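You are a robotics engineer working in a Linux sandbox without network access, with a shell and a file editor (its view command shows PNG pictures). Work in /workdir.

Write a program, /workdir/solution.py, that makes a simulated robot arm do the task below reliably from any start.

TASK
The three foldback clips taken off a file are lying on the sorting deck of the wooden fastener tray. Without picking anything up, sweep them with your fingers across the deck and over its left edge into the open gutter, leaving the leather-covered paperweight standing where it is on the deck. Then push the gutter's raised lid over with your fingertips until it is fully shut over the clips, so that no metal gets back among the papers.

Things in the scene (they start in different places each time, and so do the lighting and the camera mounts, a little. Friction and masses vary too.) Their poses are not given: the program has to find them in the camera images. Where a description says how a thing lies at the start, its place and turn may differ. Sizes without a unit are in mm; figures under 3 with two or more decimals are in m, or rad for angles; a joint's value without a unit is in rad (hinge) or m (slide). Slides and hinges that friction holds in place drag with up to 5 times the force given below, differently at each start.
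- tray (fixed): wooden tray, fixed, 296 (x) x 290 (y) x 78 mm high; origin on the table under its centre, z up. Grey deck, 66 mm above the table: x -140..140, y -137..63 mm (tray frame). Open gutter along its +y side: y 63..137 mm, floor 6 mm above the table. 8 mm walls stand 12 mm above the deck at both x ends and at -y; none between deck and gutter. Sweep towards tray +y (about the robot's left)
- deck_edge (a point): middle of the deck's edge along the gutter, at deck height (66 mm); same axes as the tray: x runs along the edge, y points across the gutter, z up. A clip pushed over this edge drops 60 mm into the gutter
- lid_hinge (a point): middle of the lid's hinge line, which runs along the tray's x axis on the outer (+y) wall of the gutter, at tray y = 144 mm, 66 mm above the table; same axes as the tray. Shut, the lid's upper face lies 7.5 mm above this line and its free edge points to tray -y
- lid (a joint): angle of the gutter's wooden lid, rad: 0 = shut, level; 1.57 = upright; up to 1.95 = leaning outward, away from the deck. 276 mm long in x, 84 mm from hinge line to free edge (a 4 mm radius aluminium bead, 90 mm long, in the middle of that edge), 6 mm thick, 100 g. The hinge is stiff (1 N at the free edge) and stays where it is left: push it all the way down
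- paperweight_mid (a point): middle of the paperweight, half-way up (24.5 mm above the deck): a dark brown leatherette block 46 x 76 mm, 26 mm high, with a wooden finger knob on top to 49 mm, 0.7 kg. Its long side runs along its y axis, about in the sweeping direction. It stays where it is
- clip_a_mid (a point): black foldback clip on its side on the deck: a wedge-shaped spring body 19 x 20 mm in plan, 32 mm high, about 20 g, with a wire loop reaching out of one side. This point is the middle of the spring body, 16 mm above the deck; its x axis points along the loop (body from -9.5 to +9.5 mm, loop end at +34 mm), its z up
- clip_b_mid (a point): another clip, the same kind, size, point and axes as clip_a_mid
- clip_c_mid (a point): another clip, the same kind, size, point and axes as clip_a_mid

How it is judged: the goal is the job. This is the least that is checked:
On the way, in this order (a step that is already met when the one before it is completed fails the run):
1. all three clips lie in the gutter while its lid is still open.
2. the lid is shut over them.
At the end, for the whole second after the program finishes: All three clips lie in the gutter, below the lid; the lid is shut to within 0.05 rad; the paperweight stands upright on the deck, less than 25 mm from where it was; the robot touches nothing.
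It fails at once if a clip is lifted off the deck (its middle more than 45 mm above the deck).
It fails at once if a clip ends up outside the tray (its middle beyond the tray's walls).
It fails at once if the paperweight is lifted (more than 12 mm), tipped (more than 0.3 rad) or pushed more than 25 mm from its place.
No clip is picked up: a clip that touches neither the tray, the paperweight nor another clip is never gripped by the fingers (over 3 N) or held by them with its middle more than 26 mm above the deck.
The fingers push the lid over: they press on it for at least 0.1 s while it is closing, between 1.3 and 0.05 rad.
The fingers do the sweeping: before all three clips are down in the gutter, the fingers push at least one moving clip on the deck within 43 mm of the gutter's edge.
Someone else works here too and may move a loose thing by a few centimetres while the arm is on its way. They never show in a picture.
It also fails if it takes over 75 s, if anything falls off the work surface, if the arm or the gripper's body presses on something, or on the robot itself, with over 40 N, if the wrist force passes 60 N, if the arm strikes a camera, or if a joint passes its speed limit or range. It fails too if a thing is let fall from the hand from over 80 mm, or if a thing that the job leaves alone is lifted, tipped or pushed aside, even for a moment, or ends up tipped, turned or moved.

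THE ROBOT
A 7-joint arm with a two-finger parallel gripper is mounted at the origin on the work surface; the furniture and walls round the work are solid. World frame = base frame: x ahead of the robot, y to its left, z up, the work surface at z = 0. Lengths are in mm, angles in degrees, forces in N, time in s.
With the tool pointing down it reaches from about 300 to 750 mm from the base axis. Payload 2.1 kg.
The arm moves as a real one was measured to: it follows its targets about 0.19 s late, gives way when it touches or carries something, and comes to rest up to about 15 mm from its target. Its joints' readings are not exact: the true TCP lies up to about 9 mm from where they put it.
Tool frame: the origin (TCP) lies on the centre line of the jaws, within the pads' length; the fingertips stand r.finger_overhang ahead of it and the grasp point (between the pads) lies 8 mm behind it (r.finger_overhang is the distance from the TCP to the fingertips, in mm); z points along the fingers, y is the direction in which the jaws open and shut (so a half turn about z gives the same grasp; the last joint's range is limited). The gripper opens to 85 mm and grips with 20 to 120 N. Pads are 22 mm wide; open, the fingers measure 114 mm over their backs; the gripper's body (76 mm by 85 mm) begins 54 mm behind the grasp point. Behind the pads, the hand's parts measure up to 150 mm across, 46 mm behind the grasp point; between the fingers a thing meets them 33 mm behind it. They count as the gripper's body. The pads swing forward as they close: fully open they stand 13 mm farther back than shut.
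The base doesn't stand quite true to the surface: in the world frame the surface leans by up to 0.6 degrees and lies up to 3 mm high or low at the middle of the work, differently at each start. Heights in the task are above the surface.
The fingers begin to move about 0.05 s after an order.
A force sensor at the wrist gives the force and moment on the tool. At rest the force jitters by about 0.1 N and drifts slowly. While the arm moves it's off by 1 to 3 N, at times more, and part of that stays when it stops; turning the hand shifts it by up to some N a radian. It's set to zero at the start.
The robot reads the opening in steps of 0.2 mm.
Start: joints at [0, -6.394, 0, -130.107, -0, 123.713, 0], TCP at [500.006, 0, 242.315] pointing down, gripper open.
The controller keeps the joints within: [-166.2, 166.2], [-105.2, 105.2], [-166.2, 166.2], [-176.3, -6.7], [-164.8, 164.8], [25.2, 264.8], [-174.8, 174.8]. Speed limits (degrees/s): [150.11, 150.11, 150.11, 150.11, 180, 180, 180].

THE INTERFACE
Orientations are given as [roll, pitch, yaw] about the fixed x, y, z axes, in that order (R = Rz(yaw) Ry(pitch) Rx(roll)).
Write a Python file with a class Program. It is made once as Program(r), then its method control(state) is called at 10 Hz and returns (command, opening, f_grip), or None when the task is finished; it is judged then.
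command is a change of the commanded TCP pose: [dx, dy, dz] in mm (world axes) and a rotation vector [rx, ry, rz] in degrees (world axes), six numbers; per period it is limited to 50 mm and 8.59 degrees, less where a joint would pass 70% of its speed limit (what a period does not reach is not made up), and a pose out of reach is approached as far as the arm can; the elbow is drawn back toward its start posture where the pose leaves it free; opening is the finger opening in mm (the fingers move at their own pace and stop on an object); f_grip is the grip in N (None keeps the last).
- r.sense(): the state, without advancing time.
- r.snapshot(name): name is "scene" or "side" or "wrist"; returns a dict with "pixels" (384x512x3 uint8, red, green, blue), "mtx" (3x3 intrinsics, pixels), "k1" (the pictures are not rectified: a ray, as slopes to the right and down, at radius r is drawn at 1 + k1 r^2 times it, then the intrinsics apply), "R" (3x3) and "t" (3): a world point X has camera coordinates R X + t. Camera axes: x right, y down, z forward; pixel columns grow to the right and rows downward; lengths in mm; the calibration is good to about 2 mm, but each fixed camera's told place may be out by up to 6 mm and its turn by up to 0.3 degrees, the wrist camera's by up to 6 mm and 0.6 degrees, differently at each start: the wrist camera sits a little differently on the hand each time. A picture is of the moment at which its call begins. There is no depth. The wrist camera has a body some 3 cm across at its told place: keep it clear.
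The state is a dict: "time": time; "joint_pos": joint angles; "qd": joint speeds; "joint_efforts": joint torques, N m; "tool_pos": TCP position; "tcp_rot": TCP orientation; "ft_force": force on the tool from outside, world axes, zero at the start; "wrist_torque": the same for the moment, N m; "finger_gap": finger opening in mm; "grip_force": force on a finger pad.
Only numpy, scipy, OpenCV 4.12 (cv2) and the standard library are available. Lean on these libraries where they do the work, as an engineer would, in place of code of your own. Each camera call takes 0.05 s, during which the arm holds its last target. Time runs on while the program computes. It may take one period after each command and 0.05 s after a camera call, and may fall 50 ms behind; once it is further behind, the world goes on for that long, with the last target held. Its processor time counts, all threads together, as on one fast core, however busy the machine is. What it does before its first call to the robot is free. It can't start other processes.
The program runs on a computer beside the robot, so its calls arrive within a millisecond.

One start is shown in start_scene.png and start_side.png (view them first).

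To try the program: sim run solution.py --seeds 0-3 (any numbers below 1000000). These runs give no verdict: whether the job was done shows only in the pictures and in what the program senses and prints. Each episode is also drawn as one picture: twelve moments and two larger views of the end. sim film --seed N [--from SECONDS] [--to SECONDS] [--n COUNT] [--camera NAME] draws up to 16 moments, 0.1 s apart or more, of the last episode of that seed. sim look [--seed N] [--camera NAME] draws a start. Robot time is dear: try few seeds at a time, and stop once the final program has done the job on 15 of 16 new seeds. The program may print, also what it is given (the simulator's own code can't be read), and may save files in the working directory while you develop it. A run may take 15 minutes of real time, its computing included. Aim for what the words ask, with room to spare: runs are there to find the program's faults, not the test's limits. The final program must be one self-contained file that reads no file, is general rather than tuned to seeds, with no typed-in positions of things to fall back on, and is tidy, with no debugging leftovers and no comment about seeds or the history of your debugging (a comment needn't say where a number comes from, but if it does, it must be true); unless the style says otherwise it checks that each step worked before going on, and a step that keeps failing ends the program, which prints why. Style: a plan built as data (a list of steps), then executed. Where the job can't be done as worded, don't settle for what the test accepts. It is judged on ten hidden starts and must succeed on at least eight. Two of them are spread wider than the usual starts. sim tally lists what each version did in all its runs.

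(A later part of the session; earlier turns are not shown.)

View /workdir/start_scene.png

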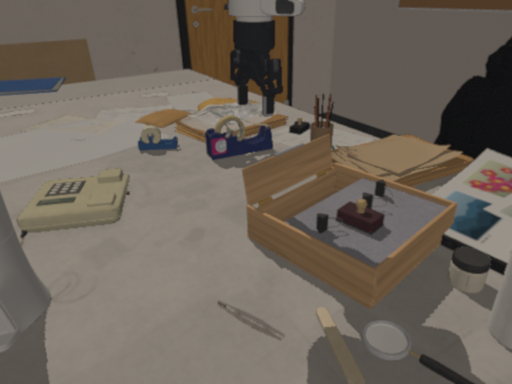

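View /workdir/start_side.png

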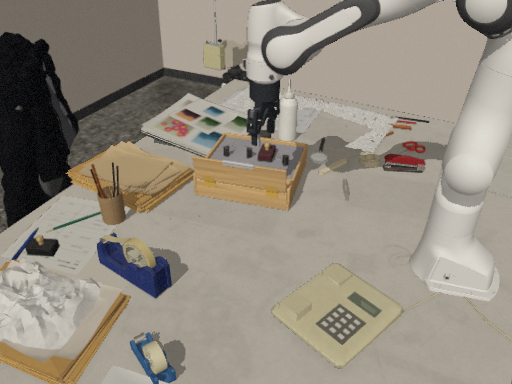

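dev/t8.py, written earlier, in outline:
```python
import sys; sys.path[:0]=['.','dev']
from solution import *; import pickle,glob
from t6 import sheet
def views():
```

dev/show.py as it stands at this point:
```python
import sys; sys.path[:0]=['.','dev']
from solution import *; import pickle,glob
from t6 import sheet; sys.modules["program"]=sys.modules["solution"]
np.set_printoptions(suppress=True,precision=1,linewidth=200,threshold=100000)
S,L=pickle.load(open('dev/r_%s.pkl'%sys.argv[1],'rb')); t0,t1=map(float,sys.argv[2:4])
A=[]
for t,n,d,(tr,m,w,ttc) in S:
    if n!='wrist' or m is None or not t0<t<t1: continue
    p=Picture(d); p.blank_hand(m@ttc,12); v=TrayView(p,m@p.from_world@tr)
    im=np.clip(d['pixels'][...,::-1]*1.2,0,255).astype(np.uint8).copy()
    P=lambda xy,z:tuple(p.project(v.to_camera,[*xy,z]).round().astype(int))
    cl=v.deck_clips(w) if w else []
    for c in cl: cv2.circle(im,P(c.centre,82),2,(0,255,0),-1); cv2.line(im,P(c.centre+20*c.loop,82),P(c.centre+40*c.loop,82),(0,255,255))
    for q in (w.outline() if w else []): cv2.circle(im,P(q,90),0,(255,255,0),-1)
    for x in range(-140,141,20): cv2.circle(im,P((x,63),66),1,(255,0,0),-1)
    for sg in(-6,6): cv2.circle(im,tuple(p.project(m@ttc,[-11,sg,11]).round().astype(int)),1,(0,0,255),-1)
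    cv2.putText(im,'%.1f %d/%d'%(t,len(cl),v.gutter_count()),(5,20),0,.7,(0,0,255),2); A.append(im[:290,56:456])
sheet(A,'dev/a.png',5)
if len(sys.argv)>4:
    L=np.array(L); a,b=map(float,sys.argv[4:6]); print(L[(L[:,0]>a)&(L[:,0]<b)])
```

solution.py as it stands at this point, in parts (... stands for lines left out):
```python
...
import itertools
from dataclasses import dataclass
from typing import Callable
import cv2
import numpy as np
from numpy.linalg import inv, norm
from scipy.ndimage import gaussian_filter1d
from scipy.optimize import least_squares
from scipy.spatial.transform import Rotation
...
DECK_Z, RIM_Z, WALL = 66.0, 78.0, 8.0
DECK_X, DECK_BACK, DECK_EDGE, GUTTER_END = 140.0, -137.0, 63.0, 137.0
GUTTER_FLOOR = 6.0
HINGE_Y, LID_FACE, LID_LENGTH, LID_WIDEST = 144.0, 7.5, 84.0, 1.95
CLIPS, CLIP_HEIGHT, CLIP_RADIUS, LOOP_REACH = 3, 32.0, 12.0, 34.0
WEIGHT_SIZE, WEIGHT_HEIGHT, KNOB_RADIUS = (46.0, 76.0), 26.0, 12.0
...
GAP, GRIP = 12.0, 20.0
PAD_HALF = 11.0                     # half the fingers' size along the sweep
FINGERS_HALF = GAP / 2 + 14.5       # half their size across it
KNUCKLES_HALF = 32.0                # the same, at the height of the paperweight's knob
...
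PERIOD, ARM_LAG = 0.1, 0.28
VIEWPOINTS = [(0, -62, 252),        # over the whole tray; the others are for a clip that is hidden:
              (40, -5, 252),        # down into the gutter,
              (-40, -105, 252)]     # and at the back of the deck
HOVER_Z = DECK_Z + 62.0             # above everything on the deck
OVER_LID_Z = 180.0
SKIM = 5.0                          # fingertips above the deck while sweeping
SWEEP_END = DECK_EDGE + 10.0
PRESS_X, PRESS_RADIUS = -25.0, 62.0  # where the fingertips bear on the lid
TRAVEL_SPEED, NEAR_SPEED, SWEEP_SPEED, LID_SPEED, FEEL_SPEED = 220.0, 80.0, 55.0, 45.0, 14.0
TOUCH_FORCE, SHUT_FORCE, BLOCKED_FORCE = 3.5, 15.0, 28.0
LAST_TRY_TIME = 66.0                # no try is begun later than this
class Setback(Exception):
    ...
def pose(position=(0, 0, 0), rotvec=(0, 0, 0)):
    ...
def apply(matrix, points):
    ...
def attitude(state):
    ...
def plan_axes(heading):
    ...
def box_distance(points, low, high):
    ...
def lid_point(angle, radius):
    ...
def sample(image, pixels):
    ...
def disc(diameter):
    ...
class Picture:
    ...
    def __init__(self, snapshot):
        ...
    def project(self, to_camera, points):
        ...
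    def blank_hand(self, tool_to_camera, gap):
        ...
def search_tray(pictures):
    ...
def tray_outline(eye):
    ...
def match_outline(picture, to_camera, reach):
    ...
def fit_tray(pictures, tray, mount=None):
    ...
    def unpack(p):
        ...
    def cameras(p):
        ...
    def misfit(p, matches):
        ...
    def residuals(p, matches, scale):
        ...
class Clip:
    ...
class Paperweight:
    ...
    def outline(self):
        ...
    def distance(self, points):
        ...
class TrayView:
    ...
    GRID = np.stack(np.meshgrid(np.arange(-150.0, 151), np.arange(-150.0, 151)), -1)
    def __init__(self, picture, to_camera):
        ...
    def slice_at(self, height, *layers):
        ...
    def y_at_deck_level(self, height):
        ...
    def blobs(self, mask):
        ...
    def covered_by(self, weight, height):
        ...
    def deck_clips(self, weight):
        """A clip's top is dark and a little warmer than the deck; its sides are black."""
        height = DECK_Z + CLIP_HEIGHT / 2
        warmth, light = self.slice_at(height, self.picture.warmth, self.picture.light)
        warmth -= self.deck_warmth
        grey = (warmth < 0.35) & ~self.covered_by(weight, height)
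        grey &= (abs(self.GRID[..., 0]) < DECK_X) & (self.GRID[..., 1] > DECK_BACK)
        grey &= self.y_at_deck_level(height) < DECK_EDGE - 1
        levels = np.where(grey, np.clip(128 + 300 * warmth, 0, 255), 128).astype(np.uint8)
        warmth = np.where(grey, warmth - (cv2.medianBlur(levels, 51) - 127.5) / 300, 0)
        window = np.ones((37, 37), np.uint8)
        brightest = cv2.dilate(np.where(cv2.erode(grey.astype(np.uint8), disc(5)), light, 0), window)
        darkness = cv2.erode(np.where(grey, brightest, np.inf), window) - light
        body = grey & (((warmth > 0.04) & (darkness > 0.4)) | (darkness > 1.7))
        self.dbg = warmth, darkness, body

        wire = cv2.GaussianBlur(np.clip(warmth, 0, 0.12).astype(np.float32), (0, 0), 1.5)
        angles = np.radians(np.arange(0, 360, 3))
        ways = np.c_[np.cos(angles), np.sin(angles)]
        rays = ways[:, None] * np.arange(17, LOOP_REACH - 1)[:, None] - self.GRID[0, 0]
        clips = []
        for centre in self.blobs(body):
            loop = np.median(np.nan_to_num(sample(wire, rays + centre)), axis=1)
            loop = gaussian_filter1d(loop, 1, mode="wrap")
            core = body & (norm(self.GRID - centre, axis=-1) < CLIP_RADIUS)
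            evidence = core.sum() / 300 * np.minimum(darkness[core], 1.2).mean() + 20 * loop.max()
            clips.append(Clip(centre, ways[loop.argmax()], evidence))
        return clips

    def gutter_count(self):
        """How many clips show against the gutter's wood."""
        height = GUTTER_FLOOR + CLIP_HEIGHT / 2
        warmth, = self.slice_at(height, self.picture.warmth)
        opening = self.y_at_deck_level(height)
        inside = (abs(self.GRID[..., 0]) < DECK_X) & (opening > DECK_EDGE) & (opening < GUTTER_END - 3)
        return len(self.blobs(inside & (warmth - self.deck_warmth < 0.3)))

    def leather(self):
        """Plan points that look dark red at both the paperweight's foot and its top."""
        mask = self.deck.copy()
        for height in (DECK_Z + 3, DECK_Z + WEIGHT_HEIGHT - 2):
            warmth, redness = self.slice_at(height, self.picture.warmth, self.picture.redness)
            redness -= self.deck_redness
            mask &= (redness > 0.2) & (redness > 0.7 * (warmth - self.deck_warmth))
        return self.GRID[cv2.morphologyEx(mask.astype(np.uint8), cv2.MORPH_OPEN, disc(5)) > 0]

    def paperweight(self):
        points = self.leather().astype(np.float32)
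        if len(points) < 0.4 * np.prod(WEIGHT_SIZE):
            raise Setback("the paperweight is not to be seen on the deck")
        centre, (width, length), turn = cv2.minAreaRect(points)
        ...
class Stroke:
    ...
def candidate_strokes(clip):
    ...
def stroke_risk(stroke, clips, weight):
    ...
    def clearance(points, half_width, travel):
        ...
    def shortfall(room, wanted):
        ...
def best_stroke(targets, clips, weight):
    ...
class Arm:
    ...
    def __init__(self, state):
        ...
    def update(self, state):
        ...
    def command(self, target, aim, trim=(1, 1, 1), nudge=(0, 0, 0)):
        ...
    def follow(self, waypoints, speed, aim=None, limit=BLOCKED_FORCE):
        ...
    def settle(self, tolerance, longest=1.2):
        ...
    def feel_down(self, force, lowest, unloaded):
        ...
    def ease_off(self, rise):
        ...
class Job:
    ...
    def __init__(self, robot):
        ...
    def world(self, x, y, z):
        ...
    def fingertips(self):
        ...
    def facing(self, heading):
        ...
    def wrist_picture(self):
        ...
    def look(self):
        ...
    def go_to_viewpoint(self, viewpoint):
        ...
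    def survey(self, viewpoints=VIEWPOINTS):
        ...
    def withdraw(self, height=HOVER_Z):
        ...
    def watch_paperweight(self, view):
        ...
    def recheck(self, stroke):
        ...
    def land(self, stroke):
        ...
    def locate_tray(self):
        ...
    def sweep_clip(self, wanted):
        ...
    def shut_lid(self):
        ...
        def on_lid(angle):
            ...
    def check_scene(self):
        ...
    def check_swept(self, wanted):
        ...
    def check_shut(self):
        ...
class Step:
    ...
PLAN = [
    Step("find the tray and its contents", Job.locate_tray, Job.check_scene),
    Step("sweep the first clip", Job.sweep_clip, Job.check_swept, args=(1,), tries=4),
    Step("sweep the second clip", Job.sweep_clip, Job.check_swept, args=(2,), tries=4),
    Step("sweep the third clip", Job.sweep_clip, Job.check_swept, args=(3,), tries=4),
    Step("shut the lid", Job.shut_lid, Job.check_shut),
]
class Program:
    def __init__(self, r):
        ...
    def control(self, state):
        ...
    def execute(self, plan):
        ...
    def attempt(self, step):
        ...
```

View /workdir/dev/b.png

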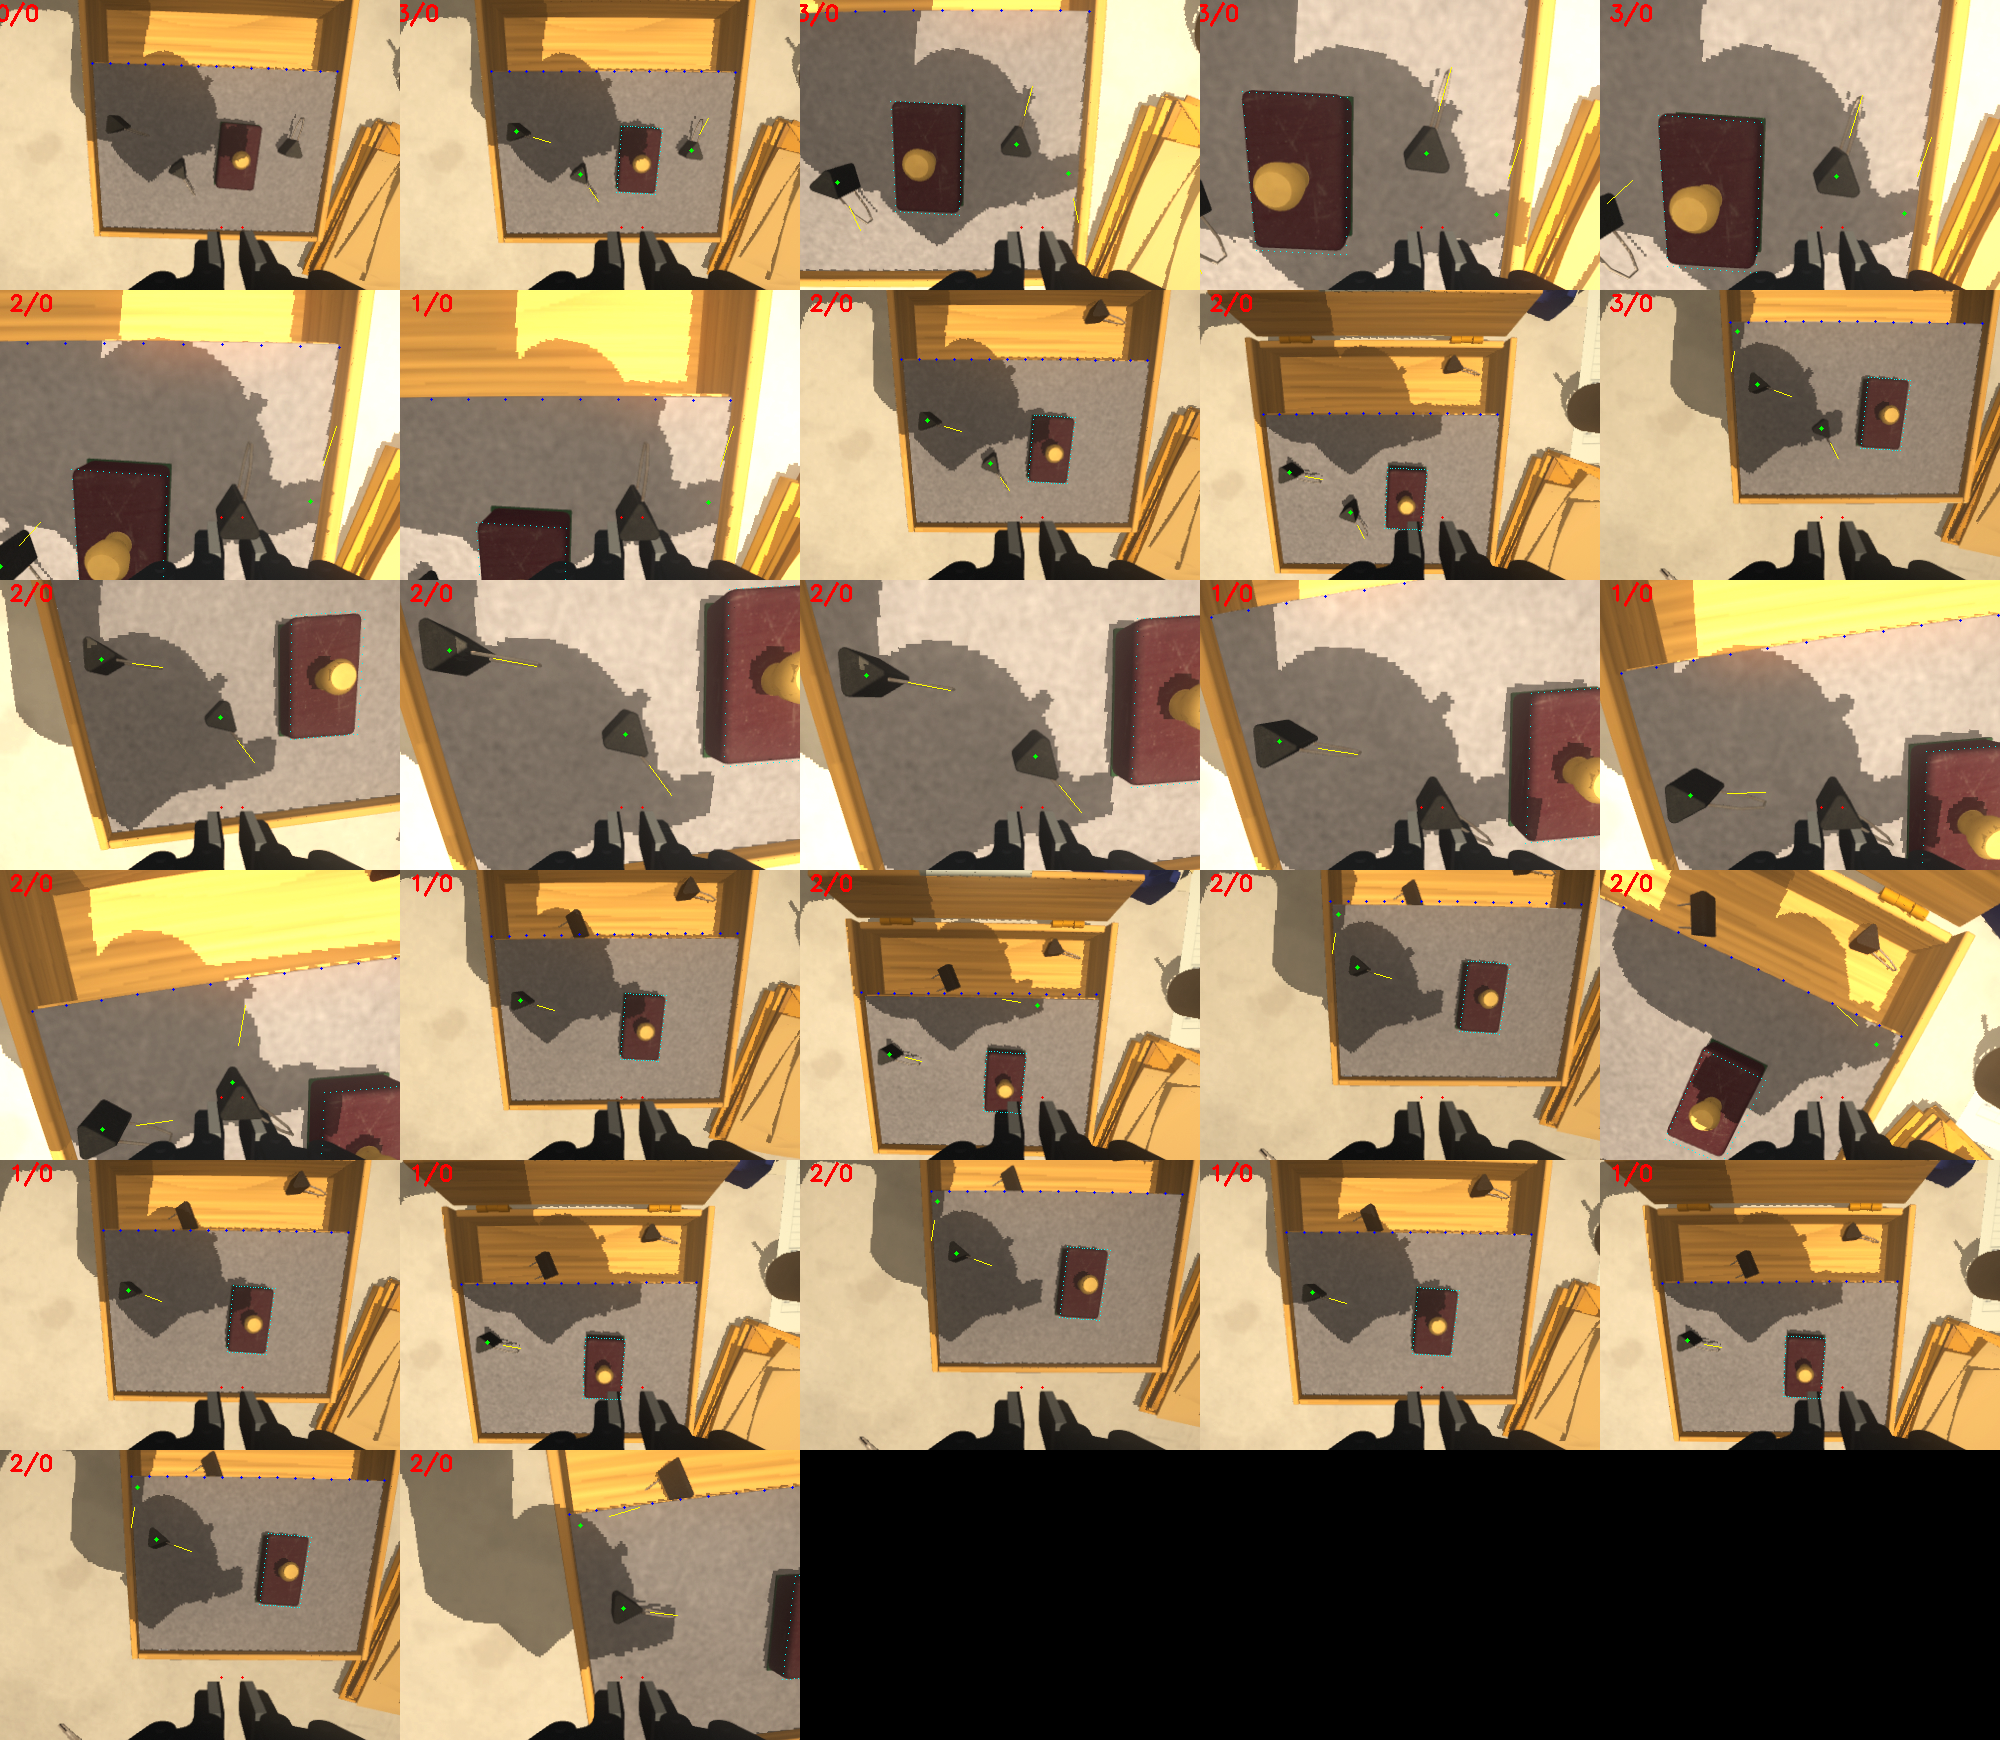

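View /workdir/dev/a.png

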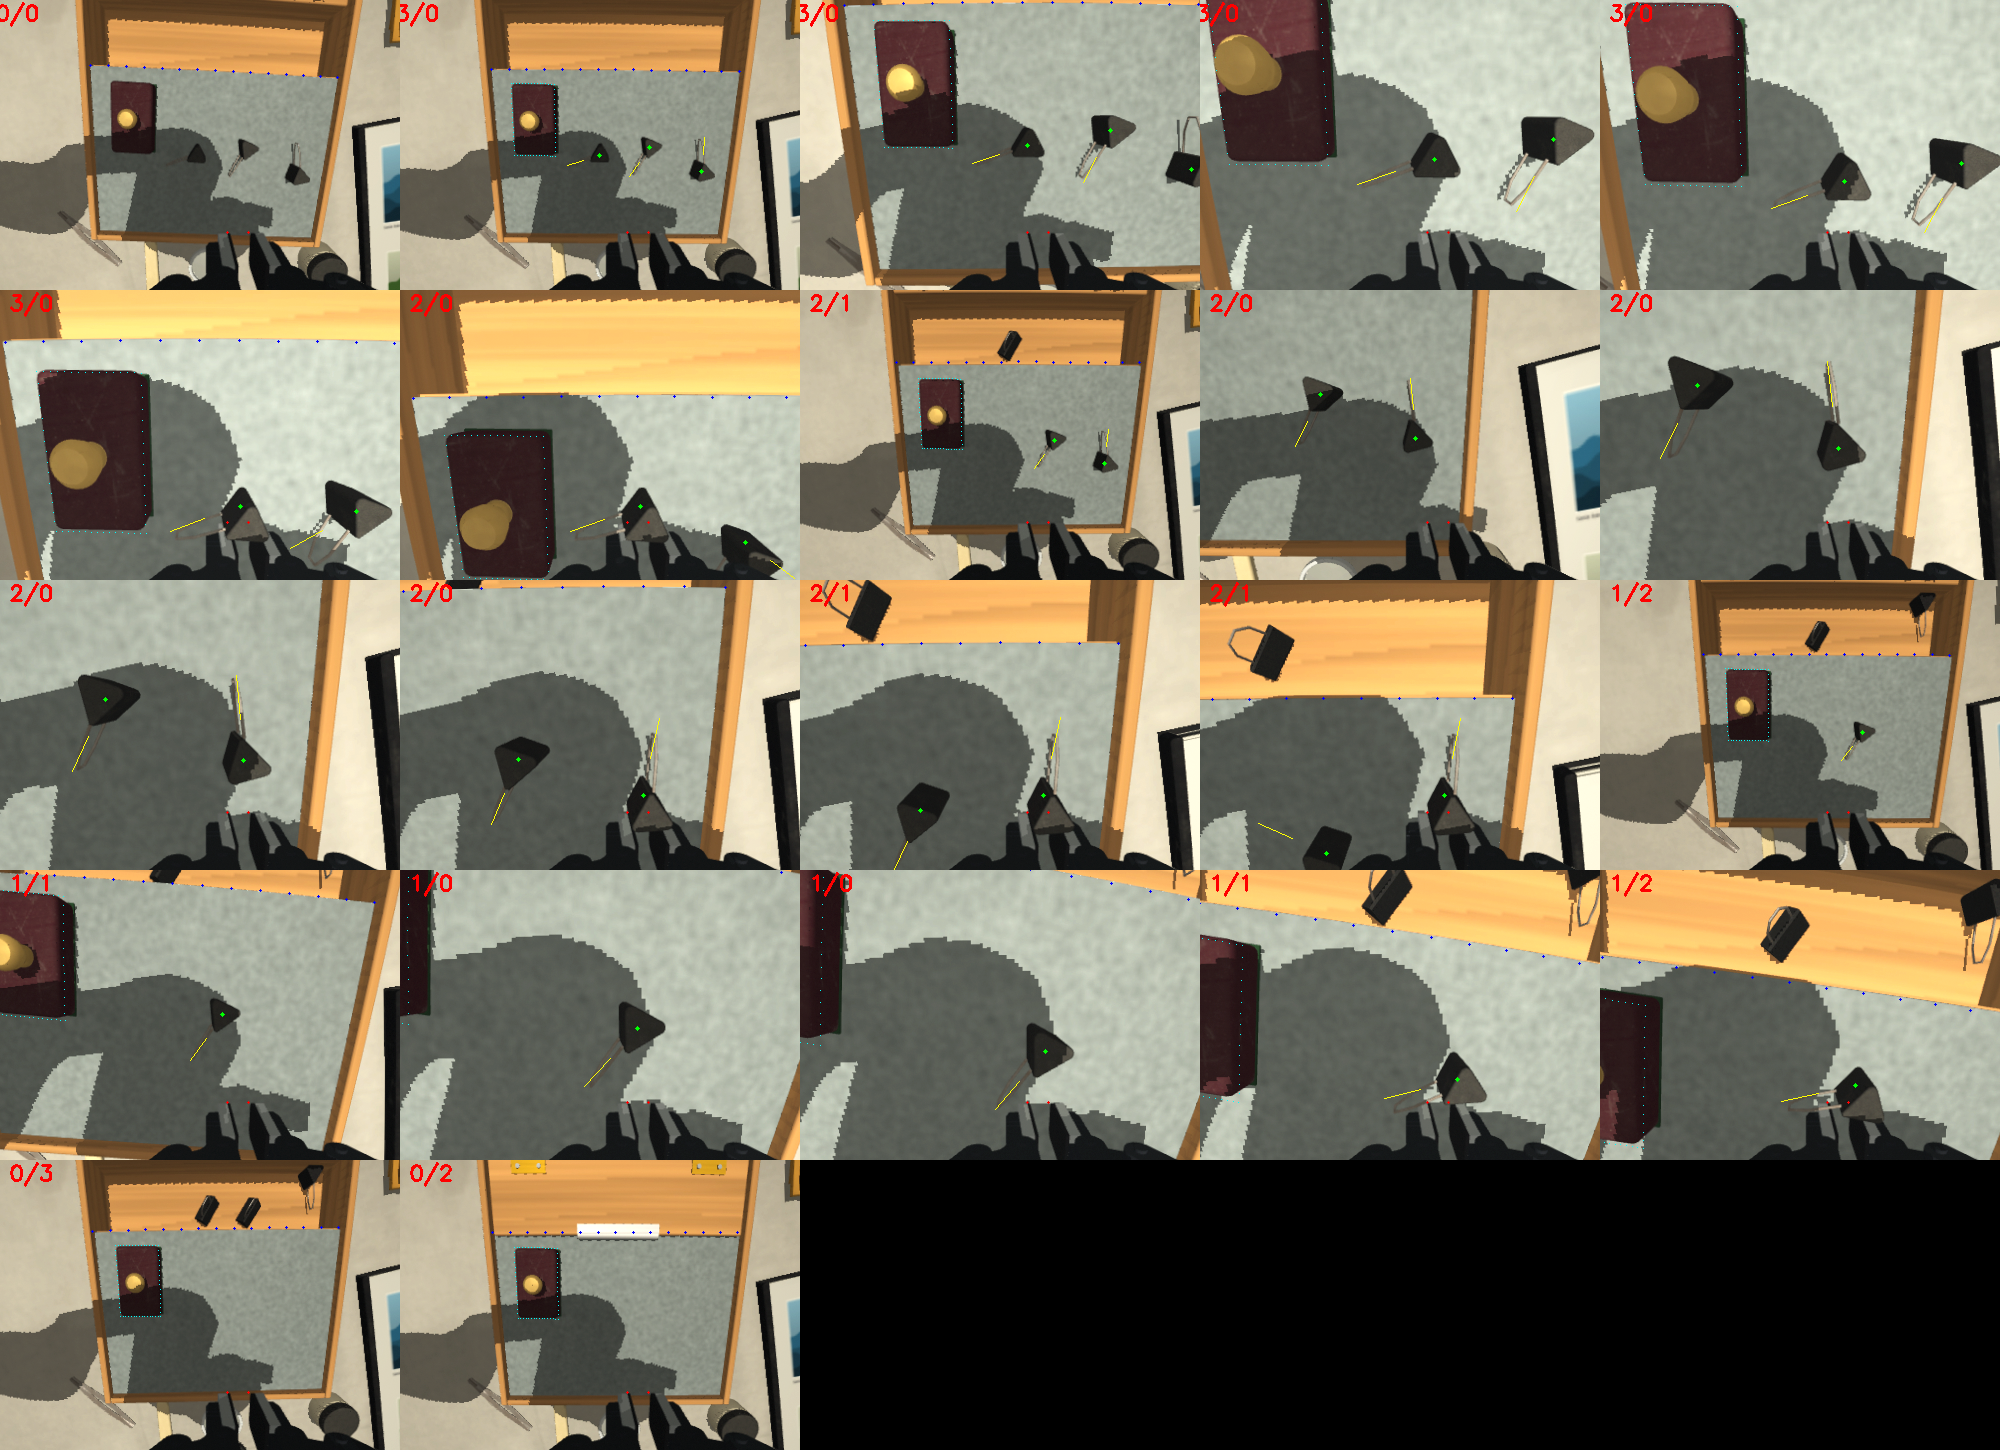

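```bash
cd /workdir; cat > dev/t9.py <<'E'
import sys; sys.path[:0]=['.','dev']
from solution import *; import pickle,glob
sys.modules["program"]=sys.modules["solution"]
np.set_printoptions(suppress=True,precision=2,linewidth=200)
S,L=pickle.load(open('dev/r_585_96.pkl','rb'))
W=[s for s in S if s[1]=='wrist' and s[3][1] is not None]
A=[]
for i in (2,5,16,17,19):
    px=W[i][2]['pixels'].astype(np.float32); b=cv2.GaussianBlur(px,(0,0),1)
    G=lambda a:cv2.cvtColor(np.clip(a,0,255).astype(np.uint8),cv2.COLOR_GRAY2BGR)
    A.append(np.hstack([px[...,::-1].astype(np.uint8),G((b[...,0]-1.28*b[...,2])*5+60),G(np.log((b[...,0]+3)/(b[...,2]+3))*170),G(b[...,2]*2)])[:260])
cv2.imwrite('dev/a.png',np.vstack(A))
px=W[17][2]['pixels']; print(px[70:82:2,290:330:3].transpose(2,0,1))
E
python3 dev/t9.py
```

View /workdir/dev/a.png

```text
[[[217 207 204 199 118 120  97  69 171 187 186 185 182 173]
  [211 210 211 211 126  89  67  69 101 221 221 222 222 224]
  [211 212 214 161 127  59  71  70  71 215 225 226 227 227]
  [210 211 212 126 119  60  72  72  70 161 223 224 225 226]
  [208 209 211 126  83  65  70  71  71  70 222 225 226 227]
  [214 215 216 129  61  70  71  71  71  70 152 223 225 224]]

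 [[155 146 144 140  81  81  67  52 119 130 128 129 128 119]
  [150 148 148 150  86  62  49  52  74 158 158 159 159 162]
  [150 150 152 111  87  40  54  52  54 153 163 163 164 164]
  [148 149 151  86  82  41  54  54  52 113 160 161 162 163]
  [147 148 149  86  57  47  53  54  53  53 160 161 163 164]
  [153 153 155  88  43  52  54  53  53  52 108 161 161 163]]

 [[ 67  63  63  61  36  36  34  34  52  56  56  57  55  53]
  [ 65  64  65  65  37  30  31  34  44  70  69  69  68  71]
  [ 65  64  66  48  38  20  36  35  35  67  71  72  72  72]
  [ 65  64  66  38  36  22  36  36  33  55  70  70  71  72]
  [ 66  65  65  38  27  28  34  35  36  34  70  70  72  72]
  [ 66  66  66  39  22  34  34  35  35  33  57  69  70  72]]]
```

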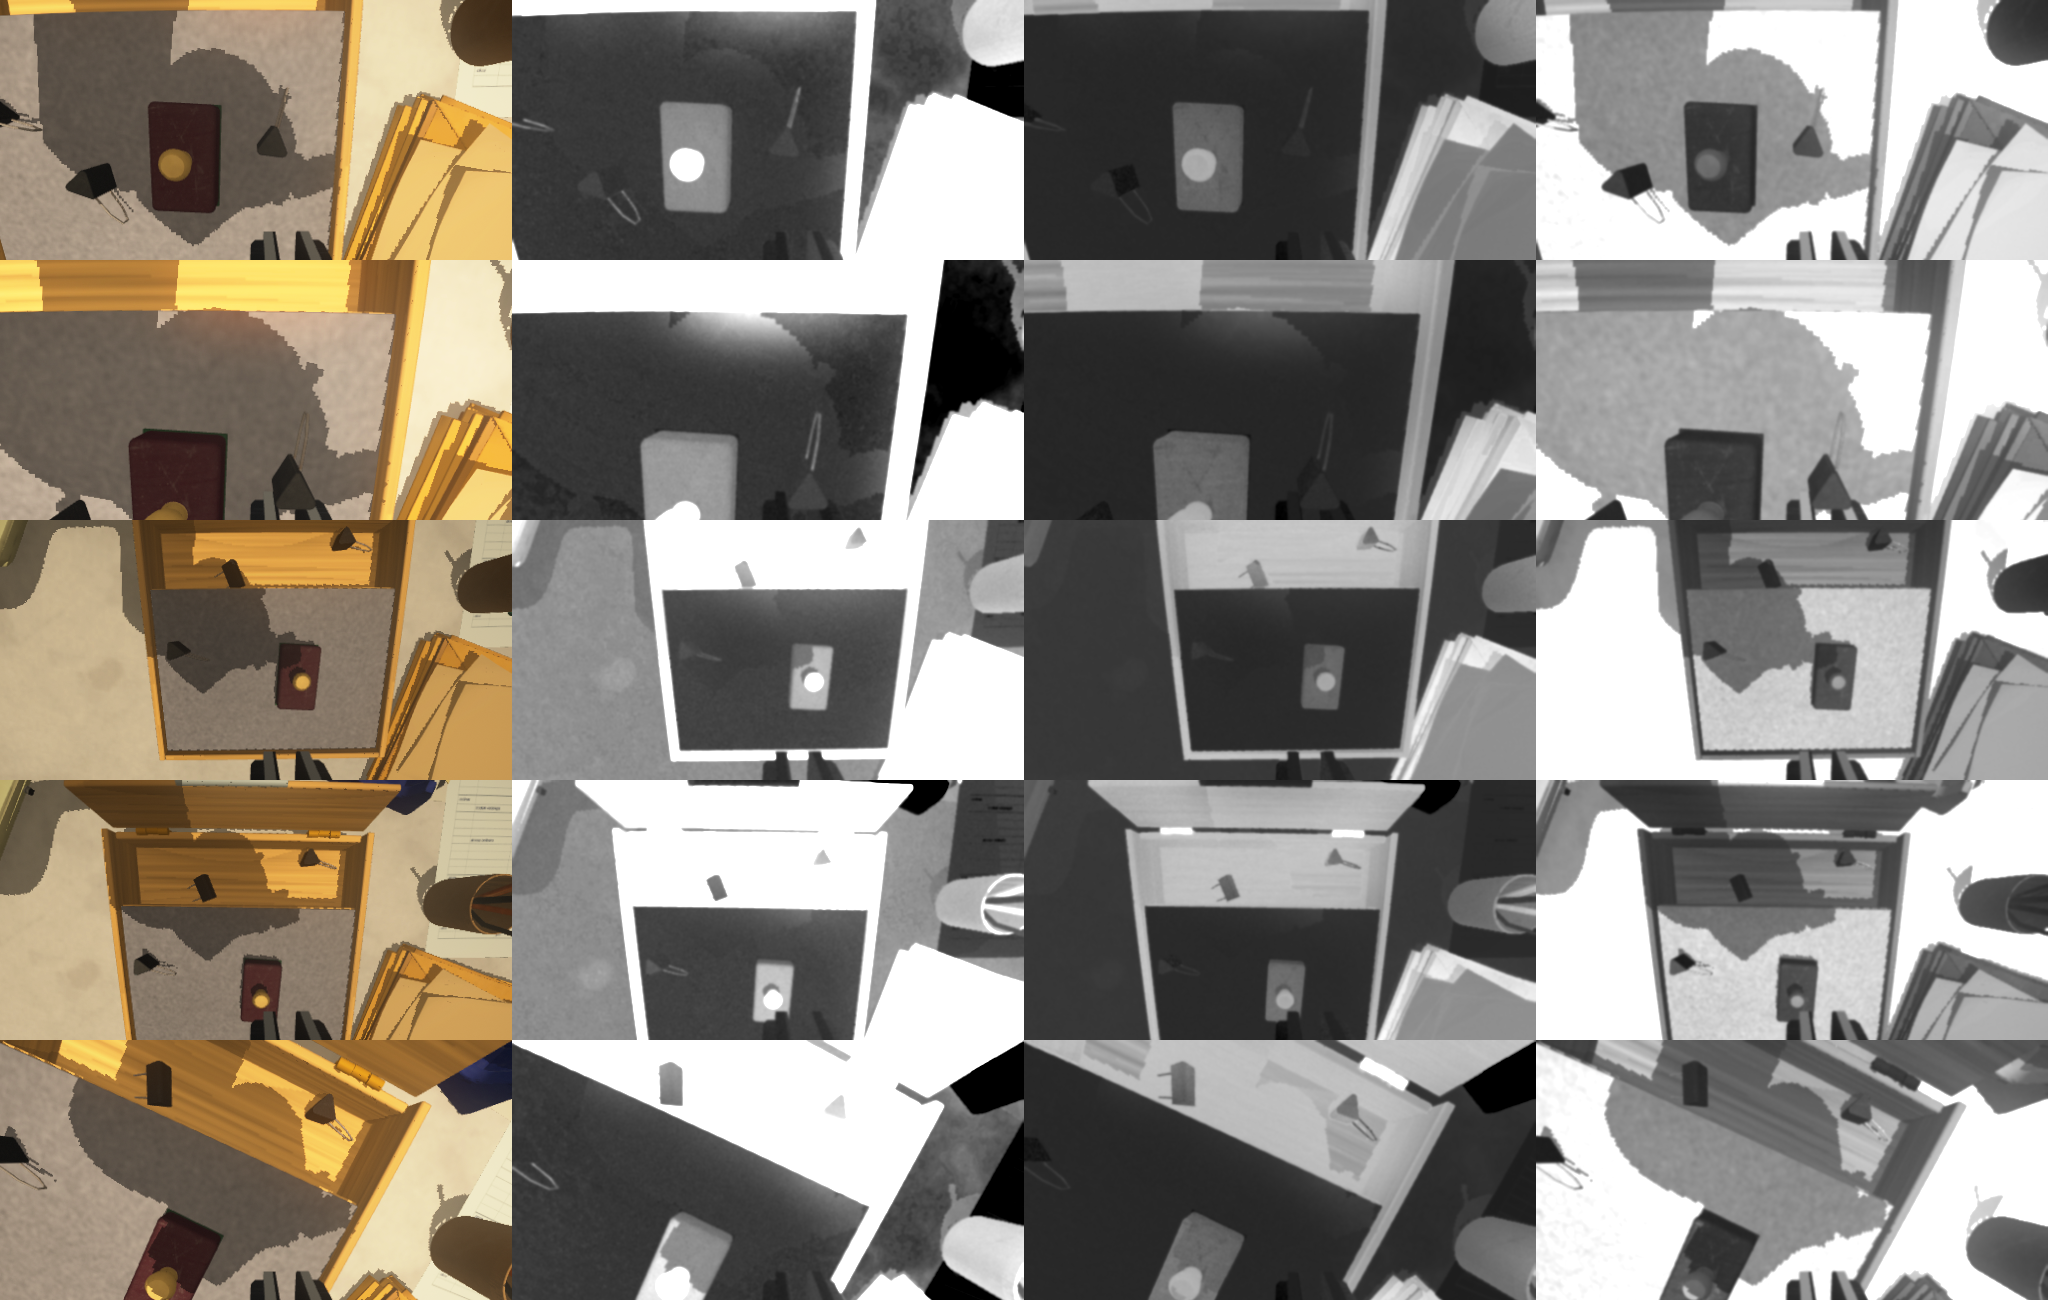

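```bash
cd /workdir; python3 - <<'E'
s=open('solution.py').read()
a=s.index("        self.dbg = "); b=s.index("    def leather(self):")
s=s[:a]+'''        self.dbg = warmth, darkness, body

        # A shadow that glare has warmed lacks the sharp outline that a clip has on every side.
        clear = cv2.erode(grey.astype(np.uint8), disc(5)) > 0
        contrast = np.where(clear, light / 0.4 - np.clip(warmth, 0, 0.15) / 0.07, np.nan)
        wire = cv2.GaussianBlur(np.where(clear, np.clip(warmth, 0, 0.12), 0), (0, 0), 1.5)
        angles = np.radians(np.arange(0, 360, 3))
        ways = np.c_[np.cos(angles), np.sin(angles)]
        rays = ways[:, None] * np.arange(LOOP_REACH)[:, None] - self.GRID[0, 0]
        clips = []
        for centre in self.blobs(body):
            profiles = sample(contrast, rays[:, 2:26] + centre)
            rise = np.nan_to_num(profiles[:, 4:] - profiles[:, :-4]).max(1)
            cut_off = np.isnan(profiles).any(1)
            evidence = np.clip(rise, 0.3 * cut_off, 1).mean()
            loop = np.median(np.nan_to_num(sample(wire, rays[:, 17:] + centre)), axis=1)
            if evidence > 0:
                clips.append(Clip(centre, ways[gaussian_filter1d(loop, 1, mode="wrap").argmax()],
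                                  evidence))
        return clips

    def gutter_count(self):
        """How many clips show in the gutter: patches darker and less warm than its wood."""
        height = GUTTER_FLOOR + CLIP_HEIGHT / 2
        warmth, light = self.slice_at(height, self.picture.warmth, self.picture.light)
        opening = self.y_at_deck_level(height)
        inside = (abs(self.GRID[..., 0]) < DECK_X) & np.isfinite(light)
        inside &= (opening > DECK_EDGE + 1) & (opening < GUTTER_END - 3)
        if not inside.any():
            return 0
        wood = np.percentile(warmth[inside], 70)
        darkness = cv2.morphologyEx(np.where(inside, light, 0), cv2.MORPH_BLACKHAT,
                                    np.ones((1, 61), np.uint8))
        self.dbg2 = inside & (warmth < wood - 0.15) & (darkness > 0.35)
        return len(self.blobs(self.dbg2))

'''+s[b:]
open('solution.py','w').write(s)
E
cat > dev/t10.py <<'E'
import sys; sys.path[:0]=['.','dev']
from t8 import *
sys.modules["program"]=sys.modules["solution"]
def runs(pat):
  for f in sorted(glob.glob('dev/r_%s.pkl'%pat)):
    S,L=pickle.load(open(f,'rb'))
    for t,n,d,(tr,m,w,ttc) in S:
        if n!='wrist' or m is None or w is None: continue
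        p=Picture(d); p.blank_hand(m@ttc,12); v=TrayView(p,m@p.from_world@tr)
        if v.eye[2]<250: continue
        tr,_,n=fit_tray([p],tr,m); v=TrayView(p,m@p.from_world@tr)
        yield f[6:9]+' %d'%t,v,w,d['pixels']
def tile2(n,v,w,px):
    cl=v.deck_clips(w); g=v.gutter_count()
    im=np.nan_to_num(v.slice_at(82,px[...,::-1].astype(np.float32))[0]*1.3).clip(0,255).astype(np.uint8)
    im2=np.nan_to_num(v.slice_at(22,px[...,::-1].astype(np.float32))[0]).astype(np.uint8)
    if hasattr(v,'dbg2'): im2[v.dbg2,0]=255
    im[215:]=im2[215:]; im=im[::-1].copy()
    for c in cl:
        q=lambda p:tuple((p*[1,-1]+150).round().astype(int)); cv2.circle(im,q(c.centre),16,(0,255,0)); cv2.line(im,q(c.centre+20*c.loop),q(c.centre+40*c.loop),(0,255,255)); cv2.putText(im,'%d'%(c.evidence*100),q(c.centre+[-12,-32]),0,.5,(255,255,255),2)
    cv2.putText(im,'%s %d/%d'%(n[:8],len(cl),g),(5,295),0,.6,(0,0,255),2)
    return im
if __name__=='__main__':
    sheet([tile2(*x) for x in runs('*')],'dev/a.png',7)
    E=sorted((round(float(c.evidence),2),n,tuple(c.centre.round().astype(int).tolist())) for n,v,w,px in views() for c in v.deck_clips(w)); print(len(E),E[:30])
E
python3 dev/t10.py
```

View /workdir/dev/a.png

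```text
175 [(0.51, '108', (14, 55)), (0.53, '157', (32, -20)), (0.63, '136', (8, -45)), (0.65, '128', (-42, 56)), (0.69, '111', (37, -39)), (0.7, '131', (11, -18)), (0.71, '127', (80, -11)), (0.74, '152', (73, -10)), (0.74, '512_-184.pkl', (97, -3)), (0.75, '138', (26, -11)), (0.76, '102', (73, -25)), (0.78, '103', (-15, -59)), (0.78, '153', (17, -31)), (0.79, '135', (-35, -33)), (0.81, '560_24.pkl', (-88, -4)), (0.81, '560_24.pkl', (81, -17)), (0.83, '143', (98, 0)), (0.87, '116', (82, -15)), (0.88, '112', (39, -29)), (0.88, '516_-88.pkl', (84, -20)), (0.88, '560_24.pkl', (22, -25)), (0.89, '121', (-48, -61)), (0.89, '484_16.pkl', (21, -36)), (0.89, '512_-184.pkl', (-103, -21)), (0.9, '512_-184.pkl', (40, -44)), (0.9, '584_96.pkl', (-113, -4)), (0.91, '126', (-80, 31)), (0.92, '113', (-104, -4)), (0.93, '131', (-16, -48)), (0.93, '484_16.pkl', (87, -3))]
```

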